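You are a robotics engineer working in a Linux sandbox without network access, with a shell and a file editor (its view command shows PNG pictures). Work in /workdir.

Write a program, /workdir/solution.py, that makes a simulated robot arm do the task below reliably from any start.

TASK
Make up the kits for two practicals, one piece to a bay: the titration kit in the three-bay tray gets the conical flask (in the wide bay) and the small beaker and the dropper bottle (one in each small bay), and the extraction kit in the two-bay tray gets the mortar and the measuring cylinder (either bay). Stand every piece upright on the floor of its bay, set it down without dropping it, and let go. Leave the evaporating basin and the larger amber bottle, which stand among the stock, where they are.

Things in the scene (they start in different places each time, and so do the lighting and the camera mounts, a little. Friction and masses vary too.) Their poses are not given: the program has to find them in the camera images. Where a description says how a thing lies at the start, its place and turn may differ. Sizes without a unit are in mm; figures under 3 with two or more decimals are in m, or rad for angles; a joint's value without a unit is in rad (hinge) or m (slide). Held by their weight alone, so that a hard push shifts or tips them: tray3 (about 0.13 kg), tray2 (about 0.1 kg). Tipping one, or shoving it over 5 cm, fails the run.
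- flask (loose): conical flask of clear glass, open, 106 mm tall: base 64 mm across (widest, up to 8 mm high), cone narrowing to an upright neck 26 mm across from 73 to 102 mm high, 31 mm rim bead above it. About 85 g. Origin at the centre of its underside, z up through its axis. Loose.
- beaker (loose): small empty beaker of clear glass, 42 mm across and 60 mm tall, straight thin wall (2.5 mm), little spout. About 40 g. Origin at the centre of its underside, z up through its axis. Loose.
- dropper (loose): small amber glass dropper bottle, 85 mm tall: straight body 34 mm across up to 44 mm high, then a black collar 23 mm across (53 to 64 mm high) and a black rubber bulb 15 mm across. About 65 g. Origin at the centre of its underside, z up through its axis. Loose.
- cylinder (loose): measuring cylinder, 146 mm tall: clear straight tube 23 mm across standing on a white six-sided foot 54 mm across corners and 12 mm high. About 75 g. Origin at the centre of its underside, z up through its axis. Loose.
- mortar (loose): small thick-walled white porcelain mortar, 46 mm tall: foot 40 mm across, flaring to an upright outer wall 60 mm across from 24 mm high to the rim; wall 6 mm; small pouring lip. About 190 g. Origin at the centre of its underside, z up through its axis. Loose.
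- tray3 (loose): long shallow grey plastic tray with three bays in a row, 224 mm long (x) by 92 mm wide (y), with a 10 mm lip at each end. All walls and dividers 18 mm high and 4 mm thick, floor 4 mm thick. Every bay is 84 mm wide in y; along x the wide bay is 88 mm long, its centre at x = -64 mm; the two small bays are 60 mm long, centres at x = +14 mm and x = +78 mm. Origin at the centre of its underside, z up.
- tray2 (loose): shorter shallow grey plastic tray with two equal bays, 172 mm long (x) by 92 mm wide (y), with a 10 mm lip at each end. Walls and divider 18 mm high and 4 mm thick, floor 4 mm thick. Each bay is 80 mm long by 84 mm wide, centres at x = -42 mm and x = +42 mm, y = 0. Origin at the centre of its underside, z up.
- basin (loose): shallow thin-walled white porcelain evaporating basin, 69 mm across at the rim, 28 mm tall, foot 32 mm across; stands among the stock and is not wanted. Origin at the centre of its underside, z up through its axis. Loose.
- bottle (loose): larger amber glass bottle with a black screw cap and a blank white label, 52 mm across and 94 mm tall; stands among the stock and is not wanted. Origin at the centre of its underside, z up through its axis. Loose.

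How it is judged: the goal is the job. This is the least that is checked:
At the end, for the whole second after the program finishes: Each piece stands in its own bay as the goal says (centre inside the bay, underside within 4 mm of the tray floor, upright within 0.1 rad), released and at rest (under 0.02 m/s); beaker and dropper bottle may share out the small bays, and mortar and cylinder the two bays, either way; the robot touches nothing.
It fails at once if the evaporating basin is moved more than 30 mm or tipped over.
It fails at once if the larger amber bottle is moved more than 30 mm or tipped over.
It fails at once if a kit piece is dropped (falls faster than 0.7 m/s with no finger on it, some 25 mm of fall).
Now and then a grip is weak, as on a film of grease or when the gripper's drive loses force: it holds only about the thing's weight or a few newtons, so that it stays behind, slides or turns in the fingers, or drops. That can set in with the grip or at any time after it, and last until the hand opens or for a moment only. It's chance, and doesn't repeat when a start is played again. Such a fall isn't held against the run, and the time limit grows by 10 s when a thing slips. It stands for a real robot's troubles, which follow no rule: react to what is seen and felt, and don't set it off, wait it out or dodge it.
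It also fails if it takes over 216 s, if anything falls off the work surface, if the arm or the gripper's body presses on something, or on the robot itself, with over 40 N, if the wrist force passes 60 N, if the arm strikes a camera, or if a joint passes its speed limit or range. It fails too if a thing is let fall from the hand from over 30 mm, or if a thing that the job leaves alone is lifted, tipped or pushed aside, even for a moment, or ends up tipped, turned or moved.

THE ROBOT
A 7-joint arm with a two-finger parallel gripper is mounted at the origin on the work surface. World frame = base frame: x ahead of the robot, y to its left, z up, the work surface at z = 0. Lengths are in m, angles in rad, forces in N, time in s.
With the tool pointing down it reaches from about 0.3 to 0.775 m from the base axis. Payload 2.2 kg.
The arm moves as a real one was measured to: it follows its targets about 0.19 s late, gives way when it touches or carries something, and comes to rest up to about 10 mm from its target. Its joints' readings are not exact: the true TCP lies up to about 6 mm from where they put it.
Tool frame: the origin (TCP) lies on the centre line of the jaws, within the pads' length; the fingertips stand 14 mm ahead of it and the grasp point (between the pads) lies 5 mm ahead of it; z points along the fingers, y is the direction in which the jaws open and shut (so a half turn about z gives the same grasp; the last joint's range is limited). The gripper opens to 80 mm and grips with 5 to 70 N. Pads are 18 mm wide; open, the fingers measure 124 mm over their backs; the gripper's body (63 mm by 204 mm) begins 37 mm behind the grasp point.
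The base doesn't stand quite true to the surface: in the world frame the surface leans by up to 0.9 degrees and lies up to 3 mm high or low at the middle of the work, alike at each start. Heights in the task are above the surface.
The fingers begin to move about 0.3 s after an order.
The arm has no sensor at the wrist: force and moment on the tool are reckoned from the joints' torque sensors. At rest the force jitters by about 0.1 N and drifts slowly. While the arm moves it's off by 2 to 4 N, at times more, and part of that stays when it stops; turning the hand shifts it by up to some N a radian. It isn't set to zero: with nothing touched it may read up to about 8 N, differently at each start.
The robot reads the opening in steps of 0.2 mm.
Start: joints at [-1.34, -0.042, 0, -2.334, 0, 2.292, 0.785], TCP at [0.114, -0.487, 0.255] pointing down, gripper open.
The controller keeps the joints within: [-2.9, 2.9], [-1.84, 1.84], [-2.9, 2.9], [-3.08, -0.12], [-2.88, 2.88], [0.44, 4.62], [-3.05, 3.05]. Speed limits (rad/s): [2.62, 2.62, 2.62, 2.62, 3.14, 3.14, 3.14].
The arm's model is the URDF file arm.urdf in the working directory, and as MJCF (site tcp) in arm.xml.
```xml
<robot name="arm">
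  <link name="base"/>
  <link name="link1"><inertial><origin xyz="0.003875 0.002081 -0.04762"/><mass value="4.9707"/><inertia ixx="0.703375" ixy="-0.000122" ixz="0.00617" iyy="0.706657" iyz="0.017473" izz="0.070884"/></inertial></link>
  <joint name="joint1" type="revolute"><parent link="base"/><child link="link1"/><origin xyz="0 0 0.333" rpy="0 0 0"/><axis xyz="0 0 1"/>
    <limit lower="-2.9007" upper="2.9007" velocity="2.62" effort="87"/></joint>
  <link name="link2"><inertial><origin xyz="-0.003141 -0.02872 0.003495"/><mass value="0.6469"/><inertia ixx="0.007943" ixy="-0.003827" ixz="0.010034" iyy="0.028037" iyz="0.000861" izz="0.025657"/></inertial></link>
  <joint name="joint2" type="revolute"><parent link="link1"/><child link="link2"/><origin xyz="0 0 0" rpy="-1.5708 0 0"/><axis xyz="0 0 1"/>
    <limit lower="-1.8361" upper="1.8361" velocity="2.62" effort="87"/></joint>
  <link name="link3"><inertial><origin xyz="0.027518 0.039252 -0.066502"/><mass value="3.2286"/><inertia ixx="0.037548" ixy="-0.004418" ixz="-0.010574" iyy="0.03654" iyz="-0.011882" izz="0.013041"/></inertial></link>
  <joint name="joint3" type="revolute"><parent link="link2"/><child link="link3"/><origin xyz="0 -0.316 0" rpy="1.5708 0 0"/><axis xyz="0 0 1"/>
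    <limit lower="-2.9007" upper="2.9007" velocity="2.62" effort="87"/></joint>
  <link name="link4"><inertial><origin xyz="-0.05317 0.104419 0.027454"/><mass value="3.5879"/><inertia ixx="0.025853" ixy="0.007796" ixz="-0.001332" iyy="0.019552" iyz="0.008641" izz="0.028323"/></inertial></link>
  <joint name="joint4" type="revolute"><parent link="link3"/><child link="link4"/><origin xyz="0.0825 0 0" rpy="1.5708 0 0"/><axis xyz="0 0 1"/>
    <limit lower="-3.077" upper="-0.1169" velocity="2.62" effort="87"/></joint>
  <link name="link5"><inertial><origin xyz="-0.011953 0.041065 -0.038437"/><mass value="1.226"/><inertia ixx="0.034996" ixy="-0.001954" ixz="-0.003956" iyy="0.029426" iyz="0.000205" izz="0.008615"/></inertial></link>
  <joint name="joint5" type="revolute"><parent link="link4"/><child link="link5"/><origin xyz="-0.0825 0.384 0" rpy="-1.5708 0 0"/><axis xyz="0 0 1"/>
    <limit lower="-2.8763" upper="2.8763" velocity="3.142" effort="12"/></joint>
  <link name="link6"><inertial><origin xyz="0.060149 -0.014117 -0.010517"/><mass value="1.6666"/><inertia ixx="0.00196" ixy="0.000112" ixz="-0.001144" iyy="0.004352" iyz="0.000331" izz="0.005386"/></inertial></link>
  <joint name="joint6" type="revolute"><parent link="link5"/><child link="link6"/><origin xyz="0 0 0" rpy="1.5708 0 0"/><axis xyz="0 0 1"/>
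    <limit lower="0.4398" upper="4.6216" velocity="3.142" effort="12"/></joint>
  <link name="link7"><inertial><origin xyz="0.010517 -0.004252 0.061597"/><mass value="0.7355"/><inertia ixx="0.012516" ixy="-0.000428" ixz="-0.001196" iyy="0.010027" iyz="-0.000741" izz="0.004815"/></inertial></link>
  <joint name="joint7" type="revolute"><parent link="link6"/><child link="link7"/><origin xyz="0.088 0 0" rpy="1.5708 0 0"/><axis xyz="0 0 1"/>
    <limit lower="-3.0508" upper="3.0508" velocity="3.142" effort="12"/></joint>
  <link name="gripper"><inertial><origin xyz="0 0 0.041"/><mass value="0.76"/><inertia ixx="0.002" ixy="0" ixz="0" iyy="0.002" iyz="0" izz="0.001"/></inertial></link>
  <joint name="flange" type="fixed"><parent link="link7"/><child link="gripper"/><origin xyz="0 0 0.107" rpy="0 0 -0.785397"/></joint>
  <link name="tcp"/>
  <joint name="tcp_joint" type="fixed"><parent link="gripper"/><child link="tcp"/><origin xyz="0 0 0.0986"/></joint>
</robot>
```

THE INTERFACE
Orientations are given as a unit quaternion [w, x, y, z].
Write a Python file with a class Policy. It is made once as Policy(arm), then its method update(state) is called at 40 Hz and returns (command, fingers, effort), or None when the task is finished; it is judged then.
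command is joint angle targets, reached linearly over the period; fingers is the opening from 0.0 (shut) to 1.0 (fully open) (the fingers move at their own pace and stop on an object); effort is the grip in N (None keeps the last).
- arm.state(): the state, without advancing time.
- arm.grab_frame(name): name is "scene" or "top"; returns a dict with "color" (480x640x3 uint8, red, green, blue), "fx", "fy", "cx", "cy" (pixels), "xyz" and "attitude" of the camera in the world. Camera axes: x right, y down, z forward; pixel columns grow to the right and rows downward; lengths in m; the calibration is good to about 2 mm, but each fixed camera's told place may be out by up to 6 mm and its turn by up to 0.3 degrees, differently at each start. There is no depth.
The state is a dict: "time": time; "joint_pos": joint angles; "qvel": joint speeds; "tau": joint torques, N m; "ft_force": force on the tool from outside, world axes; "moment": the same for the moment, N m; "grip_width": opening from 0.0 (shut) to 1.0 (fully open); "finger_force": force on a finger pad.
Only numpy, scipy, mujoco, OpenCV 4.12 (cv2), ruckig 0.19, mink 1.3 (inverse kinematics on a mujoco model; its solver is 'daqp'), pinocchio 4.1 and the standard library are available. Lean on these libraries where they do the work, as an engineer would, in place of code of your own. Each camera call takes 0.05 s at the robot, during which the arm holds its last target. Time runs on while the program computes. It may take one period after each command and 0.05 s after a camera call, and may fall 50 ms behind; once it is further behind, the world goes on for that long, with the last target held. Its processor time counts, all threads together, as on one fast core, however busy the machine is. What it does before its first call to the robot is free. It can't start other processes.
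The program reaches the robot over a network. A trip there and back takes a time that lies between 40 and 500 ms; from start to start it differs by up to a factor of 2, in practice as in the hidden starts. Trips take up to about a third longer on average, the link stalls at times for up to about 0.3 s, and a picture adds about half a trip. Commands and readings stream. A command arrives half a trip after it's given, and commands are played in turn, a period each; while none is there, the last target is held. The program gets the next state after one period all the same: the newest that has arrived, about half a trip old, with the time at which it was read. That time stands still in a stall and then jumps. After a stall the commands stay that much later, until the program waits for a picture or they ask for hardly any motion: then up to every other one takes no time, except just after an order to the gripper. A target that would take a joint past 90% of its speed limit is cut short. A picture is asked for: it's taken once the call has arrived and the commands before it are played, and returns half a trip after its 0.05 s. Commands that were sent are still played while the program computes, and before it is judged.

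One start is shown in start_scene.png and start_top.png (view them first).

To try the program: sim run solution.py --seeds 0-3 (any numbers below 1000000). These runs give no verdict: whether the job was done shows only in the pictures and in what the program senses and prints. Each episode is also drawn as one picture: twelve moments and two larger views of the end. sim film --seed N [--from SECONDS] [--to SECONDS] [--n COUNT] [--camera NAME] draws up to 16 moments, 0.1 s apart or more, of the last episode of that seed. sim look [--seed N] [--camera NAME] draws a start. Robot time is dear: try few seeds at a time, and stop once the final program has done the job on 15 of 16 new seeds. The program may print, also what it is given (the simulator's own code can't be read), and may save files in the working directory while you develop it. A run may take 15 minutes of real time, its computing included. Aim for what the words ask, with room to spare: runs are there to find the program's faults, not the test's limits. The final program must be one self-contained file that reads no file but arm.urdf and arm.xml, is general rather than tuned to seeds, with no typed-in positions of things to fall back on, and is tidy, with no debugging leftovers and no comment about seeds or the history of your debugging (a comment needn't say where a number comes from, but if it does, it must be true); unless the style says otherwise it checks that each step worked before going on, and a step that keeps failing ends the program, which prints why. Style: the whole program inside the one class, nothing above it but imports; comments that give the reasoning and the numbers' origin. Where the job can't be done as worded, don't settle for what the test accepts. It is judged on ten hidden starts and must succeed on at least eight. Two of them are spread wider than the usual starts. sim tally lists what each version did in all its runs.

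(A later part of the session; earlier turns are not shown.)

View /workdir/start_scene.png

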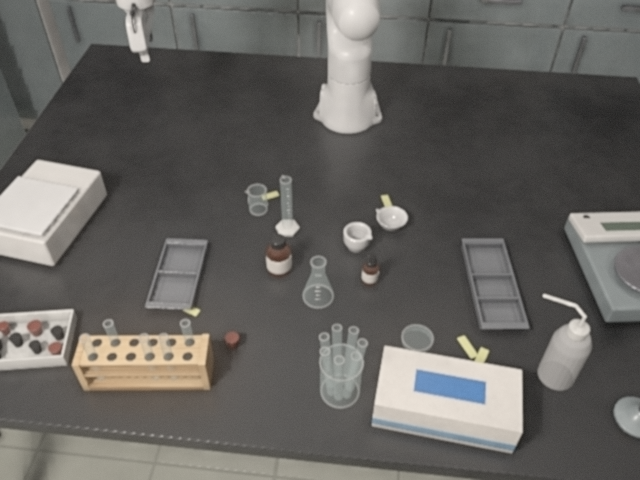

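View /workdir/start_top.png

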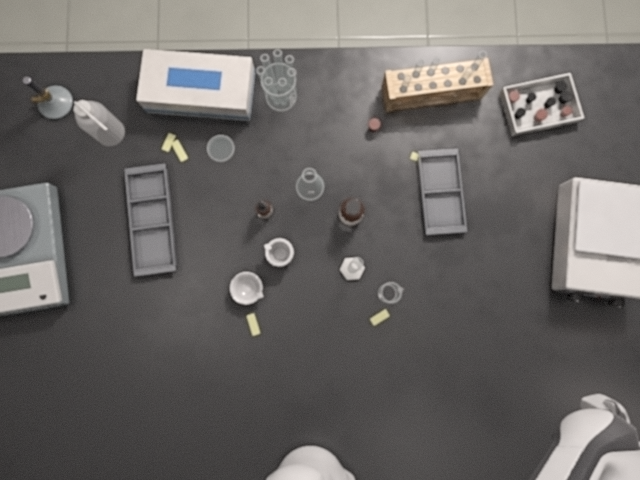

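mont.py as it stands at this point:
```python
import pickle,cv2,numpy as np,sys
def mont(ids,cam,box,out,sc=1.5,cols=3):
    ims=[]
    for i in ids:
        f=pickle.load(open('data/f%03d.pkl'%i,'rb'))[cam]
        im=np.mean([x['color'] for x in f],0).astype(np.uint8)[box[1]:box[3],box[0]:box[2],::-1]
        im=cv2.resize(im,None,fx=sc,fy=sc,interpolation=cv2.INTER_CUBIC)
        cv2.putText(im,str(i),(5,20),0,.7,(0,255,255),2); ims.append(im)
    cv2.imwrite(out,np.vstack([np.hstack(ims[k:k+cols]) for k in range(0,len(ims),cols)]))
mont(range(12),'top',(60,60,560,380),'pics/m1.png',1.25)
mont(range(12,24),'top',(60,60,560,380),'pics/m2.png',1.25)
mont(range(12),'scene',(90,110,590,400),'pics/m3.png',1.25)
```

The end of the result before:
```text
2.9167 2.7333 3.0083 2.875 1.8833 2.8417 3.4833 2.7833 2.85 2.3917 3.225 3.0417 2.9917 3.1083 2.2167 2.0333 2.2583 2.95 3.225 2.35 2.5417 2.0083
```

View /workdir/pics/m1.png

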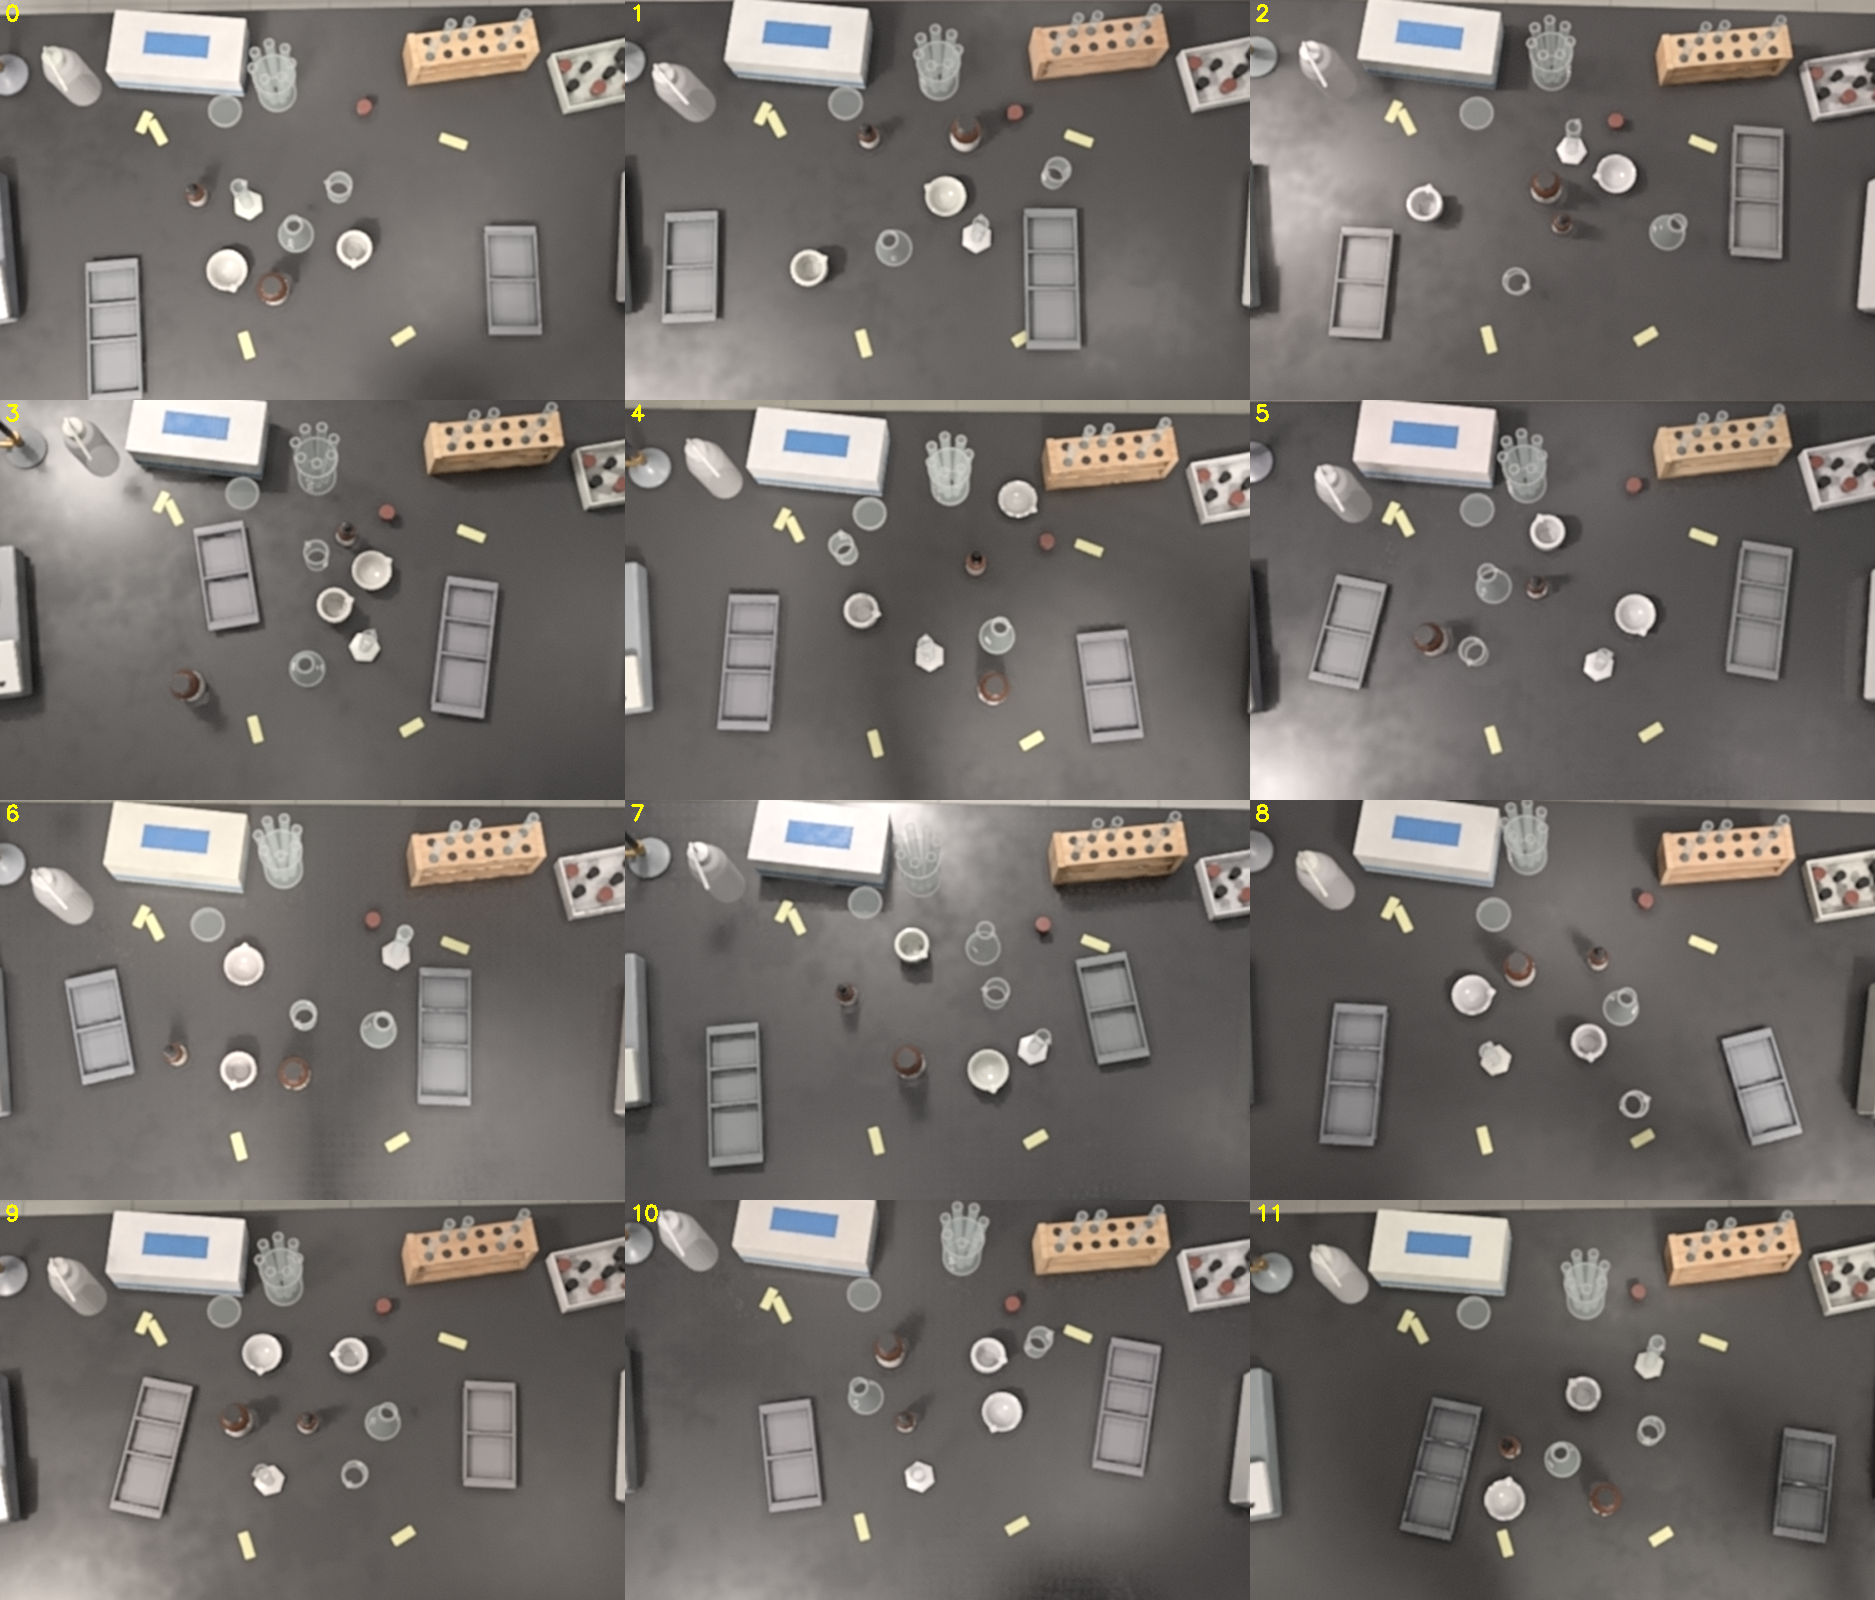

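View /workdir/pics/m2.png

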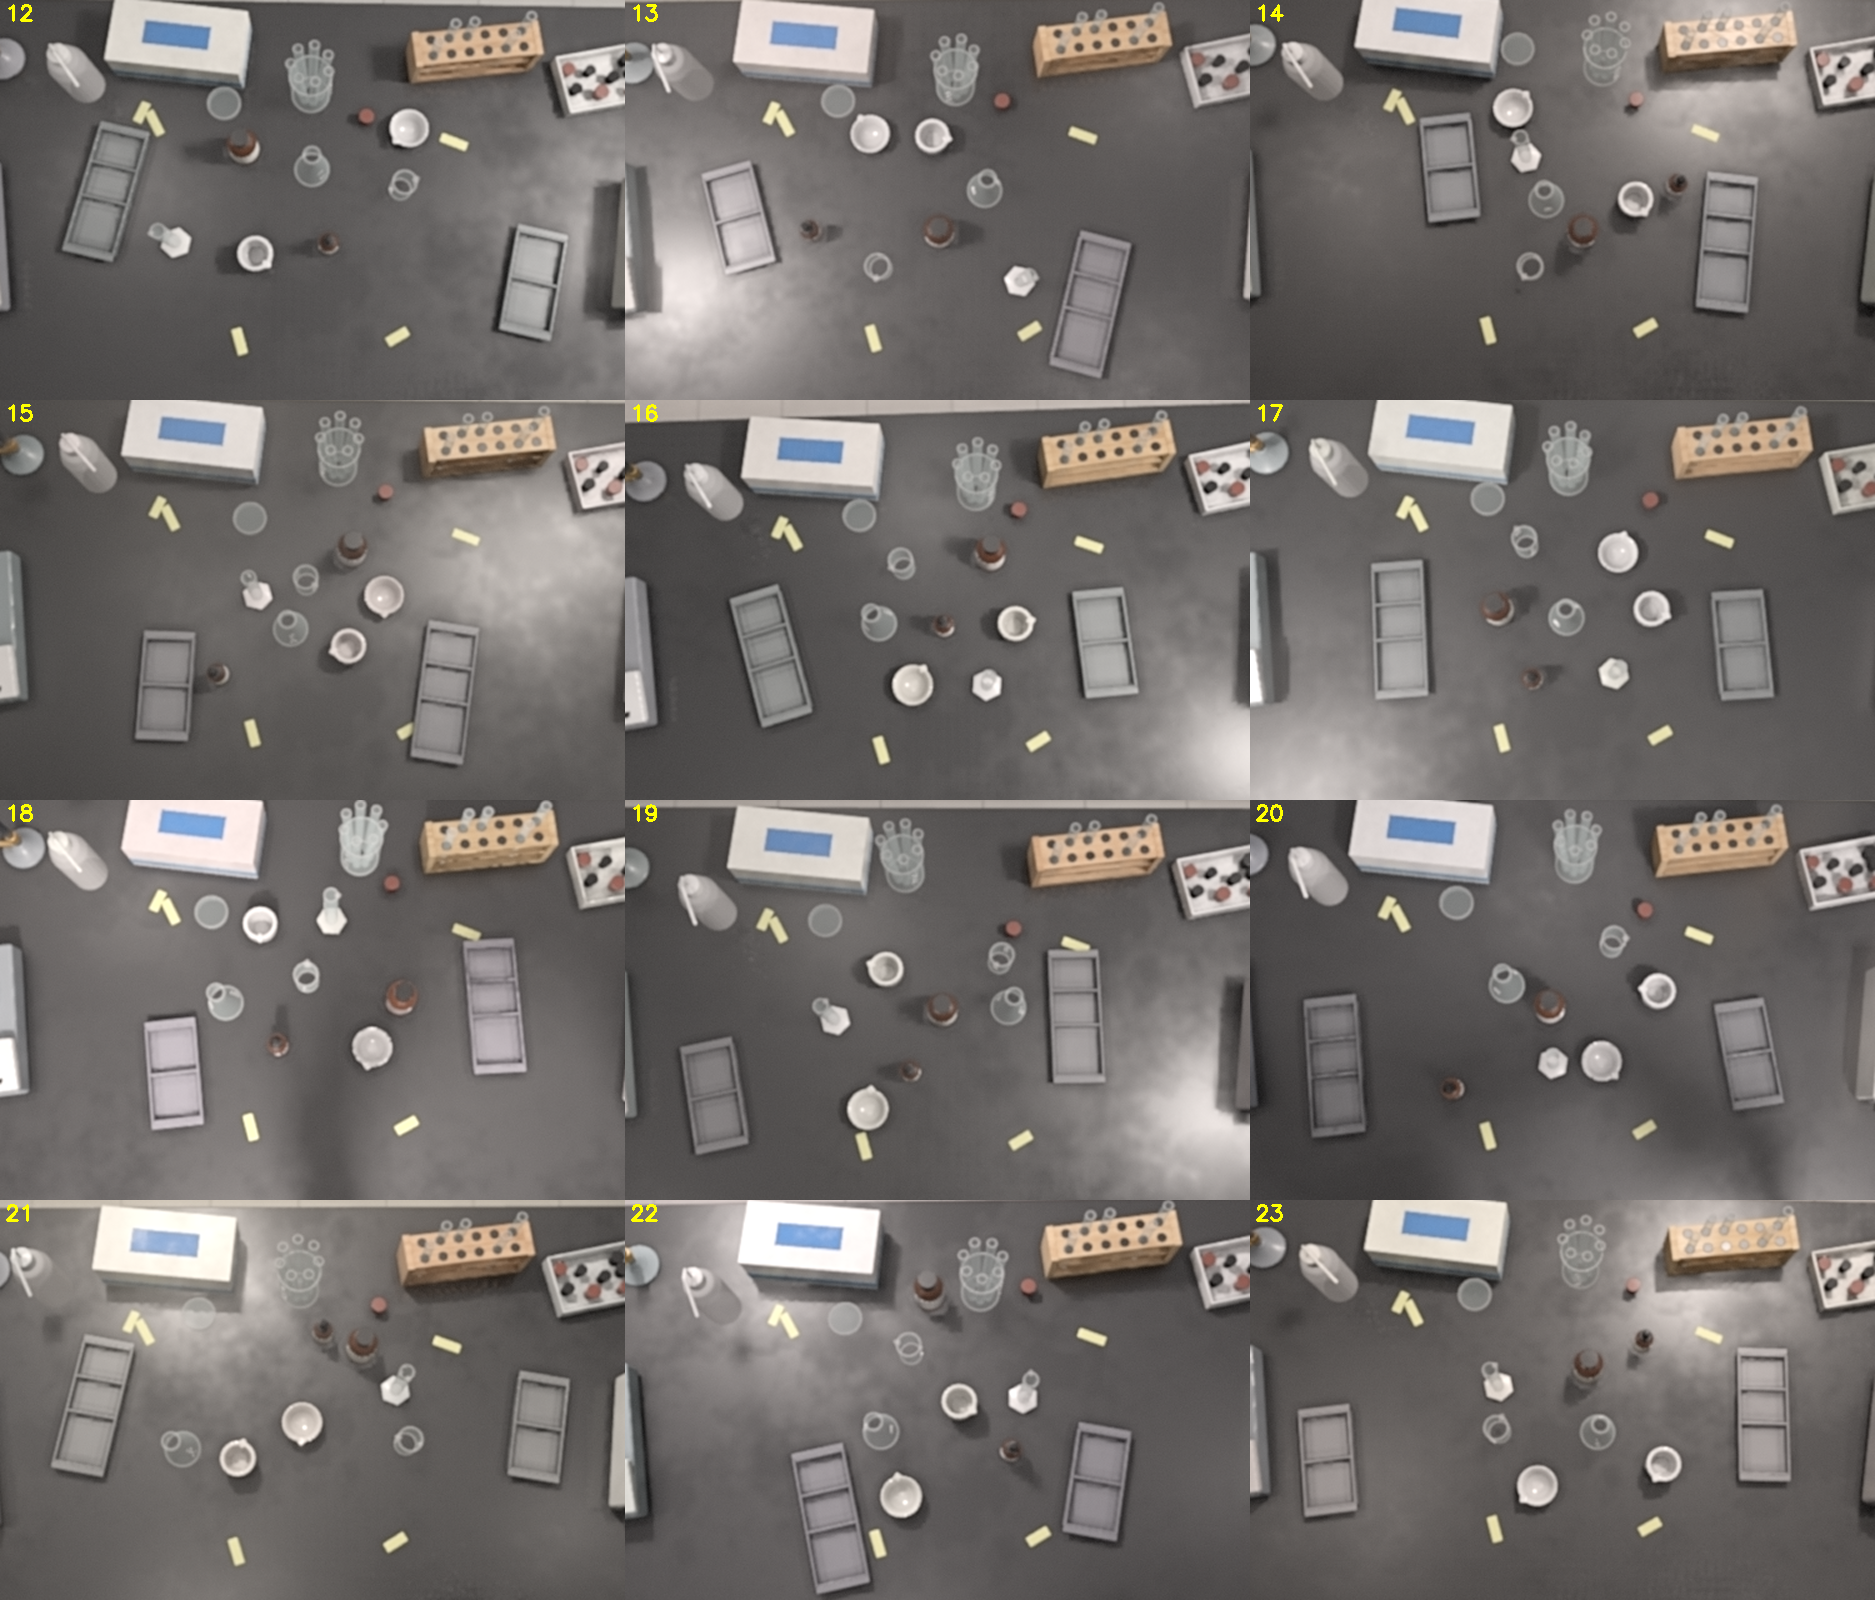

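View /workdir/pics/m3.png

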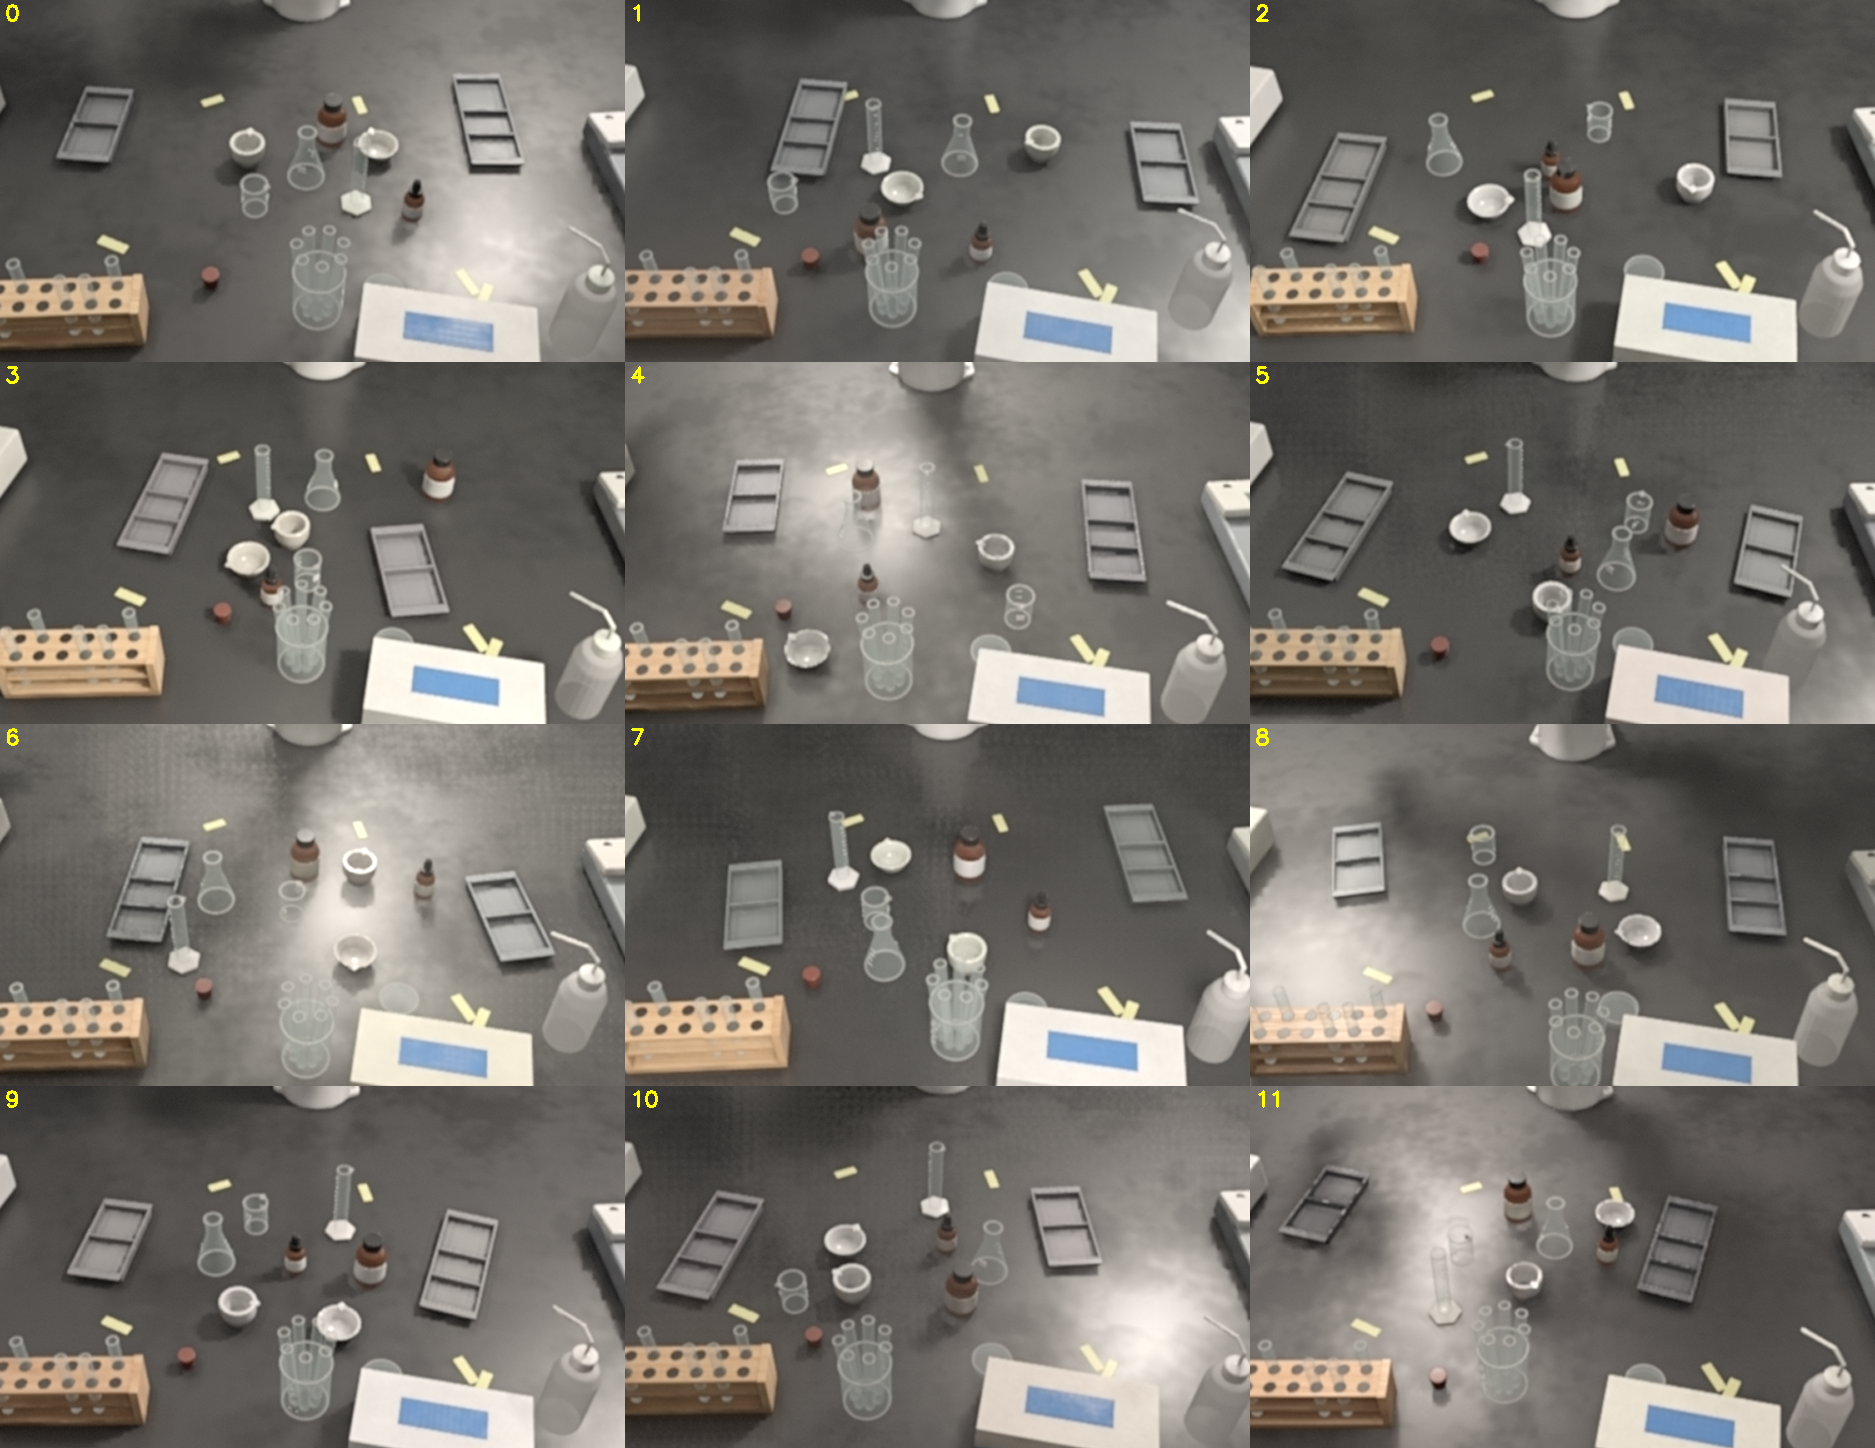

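```bash
cd /workdir; mv data/f000.pkl t; mv data/f001.pkl data/f000.pkl; mv t data/f001.pkl; sed -i '/^mont(/d' mont.py; python -c "
from mont import *
mont([3,21],'top',(130,120,470,340),'pics/m1.png',5,1)
mont([3,21],'scene',(140,150,480,370),'pics/m2.png',5,1)
import pickle
for i in range(24):
    f=pickle.load(open('data/f%03d.pkl'%i,'rb'))
    a=f['top'];print(i,a[0]['xyz'].round(3),f['scene'][0]['xyz'].round(3),np.std(a[0]['color'].astype(float)-a[1]['color'])/1.41, [round(x['color'].mean(),1) for x in a], a[0]['fx'], (a[0]['xyz']-a[1]['xyz']))
"
```

View /workdir/pics/m1.png

View /workdir/pics/m2.png

```text
0 [ 0.347 -0.02   1.158] [1.474 0.087 1.03 ] 1.8567763242908084 [np.float64(123.6), np.float64(123.6), np.float64(123.6), np.float64(123.6)] 521.3341193765742 [0. 0. 0.]
1 [ 0.329 -0.009  1.18 ] [1.477 0.064 0.993] 1.773424225723403 [np.float64(126.6), np.float64(126.6), np.float64(126.6), np.float64(126.6)] 521.3341193765742 [0. 0. 0.]
2 [0.34  0.007 1.187] [1.493 0.095 1.014] 1.8715269642709578 [np.float64(120.4), np.float64(120.4), np.float64(120.4)] 521.3341193765742 [0. 0. 0.]
3 [ 0.354 -0.009  1.186] [1.493 0.078 1.017] 1.9271685655262805 [np.float64(117.8), np.float64(117.8), np.float64(117.8)] 521.3341193765742 [0. 0. 0.]
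4 [ 0.331 -0.021  1.181] [1.489 0.103 1.017] 1.8331134965346108 [np.float64(120.6), np.float64(120.6), np.float64(120.6)] 521.3341193765742 [0. 0. 0.]
5 [0.341 0.002 1.17 ] [1.481 0.074 1.017] 1.8944278464960662 [np.float64(119.5), np.float64(119.5), np.float64(119.5)] 521.3341193765742 [0. 0. 0.]
6 [ 0.368 -0.024  1.172] [1.476 0.08  1.023] 1.7482926486163899 [np.float64(126.0), np.float64(126.0), np.float64(126.0)] 521.3341193765742 [0. 0. 0.]
7 [ 0.328 -0.018  1.163] [1.466 0.072 0.992] 1.9201310248233217 [np.float64(117.6), np.float64(117.6), np.float64(117.6)] 521.3341193765742 [0. 0. 0.]
8 [ 3.600e-01 -1.000e-03  1.176e+00] [1.506 0.086 0.991] 1.97440622269852 [np.float64(111.7), np.float64(111.7), np.float64(111.7)] 521.3341193765742 [0. 0. 0.]
9 [ 0.34  -0.009  1.184] [1.482 0.094 1.002] 1.8676289596094215 [np.float64(121.3), np.float64(121.3), np.float64(121.3)] 521.3341193765742 [0. 0. 0.]
10 [ 0.367 -0.017  1.189] [1.478 0.092 1.014] 1.9279001685856205 [np.float64(116.6), np.float64(116.6), np.float64(116.6)] 521.3341193765742 [0. 0. 0.]
11 [ 0.337 -0.017  1.19 ] [1.469 0.104 1.015] 2.0334916941573513 [np.float64(106.3), np.float64(106.3), np.float64(106.3)] 521.3341193765742 [0. 0. 0.]
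12 [ 0.348 -0.     1.172] [1.48  0.093 1.026] 1.9480733256354101 [np.float64(115.1), np.float64(115.1), np.float64(115.1)] 521.3341193765742 [0. 0. 0.]
13 [ 0.365 -0.012  1.186] [1.499 0.087 1.018] 1.8127625955745297 [np.float64(123.5), np.float64(123.5), np.float64(123.5)] 521.3341193765742 [0. 0. 0.]
14 [ 0.361 -0.009  1.177] [1.493 0.077 1.009] 2.071973702857868 [np.float64(107.8), np.float64(107.8), np.float64(107.8)] 521.3341193765742 [0. 0. 0.]
15 [ 0.337 -0.005  1.185] [1.476 0.063 1.001] 1.9186914151621328 [np.float64(116.2), np.float64(116.2), np.float64(116.2)] 521.3341193765742 [0. 0. 0.]
16 [ 0.339 -0.03   1.181] [1.498 0.084 1.003] 1.9212969252141294 [np.float64(118.7), np.float64(118.7), np.float64(118.7)] 521.3341193765742 [0. 0. 0.]
17 [0.368 0.003 1.169] [1.487 0.072 1.015] 1.819655498639866 [np.float64(123.8), np.float64(123.8), np.float64(123.8)] 521.3341193765742 [0. 0. 0.]
18 [ 0.35  -0.026  1.181] [1.486 0.09  0.997] 1.7603923729911468 [np.float64(127.3), np.float64(127.3), np.float64(127.3)] 521.3341193765742 [0. 0. 0.]
19 [ 0.363 -0.017  1.18 ] [1.502 0.08  1.005] 1.9152916806028197 [np.float64(116.7), np.float64(116.7), np.float64(116.7)] 521.3341193765742 [0. 0. 0.]
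20 [0.362 0.008 1.186] [1.486 0.072 1.031] 2.012439526647273 [np.float64(110.6), np.float64(110.6), np.float64(110.6)] 521.3341193765742 [0. 0. 0.]
21 [0.362 0.007 1.169] [1.475 0.068 1.03 ] 1.8986824293612892 [np.float64(117.6), np.float64(117.6), np.float64(117.6)] 521.3341193765742 [0. 0. 0.]
22 [ 0.334 -0.021  1.157] [1.486 0.104 1.023] 1.9214617013815631 [np.float64(118.9), np.float64(118.9), np.float64(118.9)] 521.3341193765742 [0. 0. 0.]
23 [ 0.352 -0.006  1.191] [1.48  0.091 1.007] 1.9572568573011246 [np.float64(114.5), np.float64(114.4), np.float64(114.4)] 521.3341193765742 [0. 0. 0.]
```

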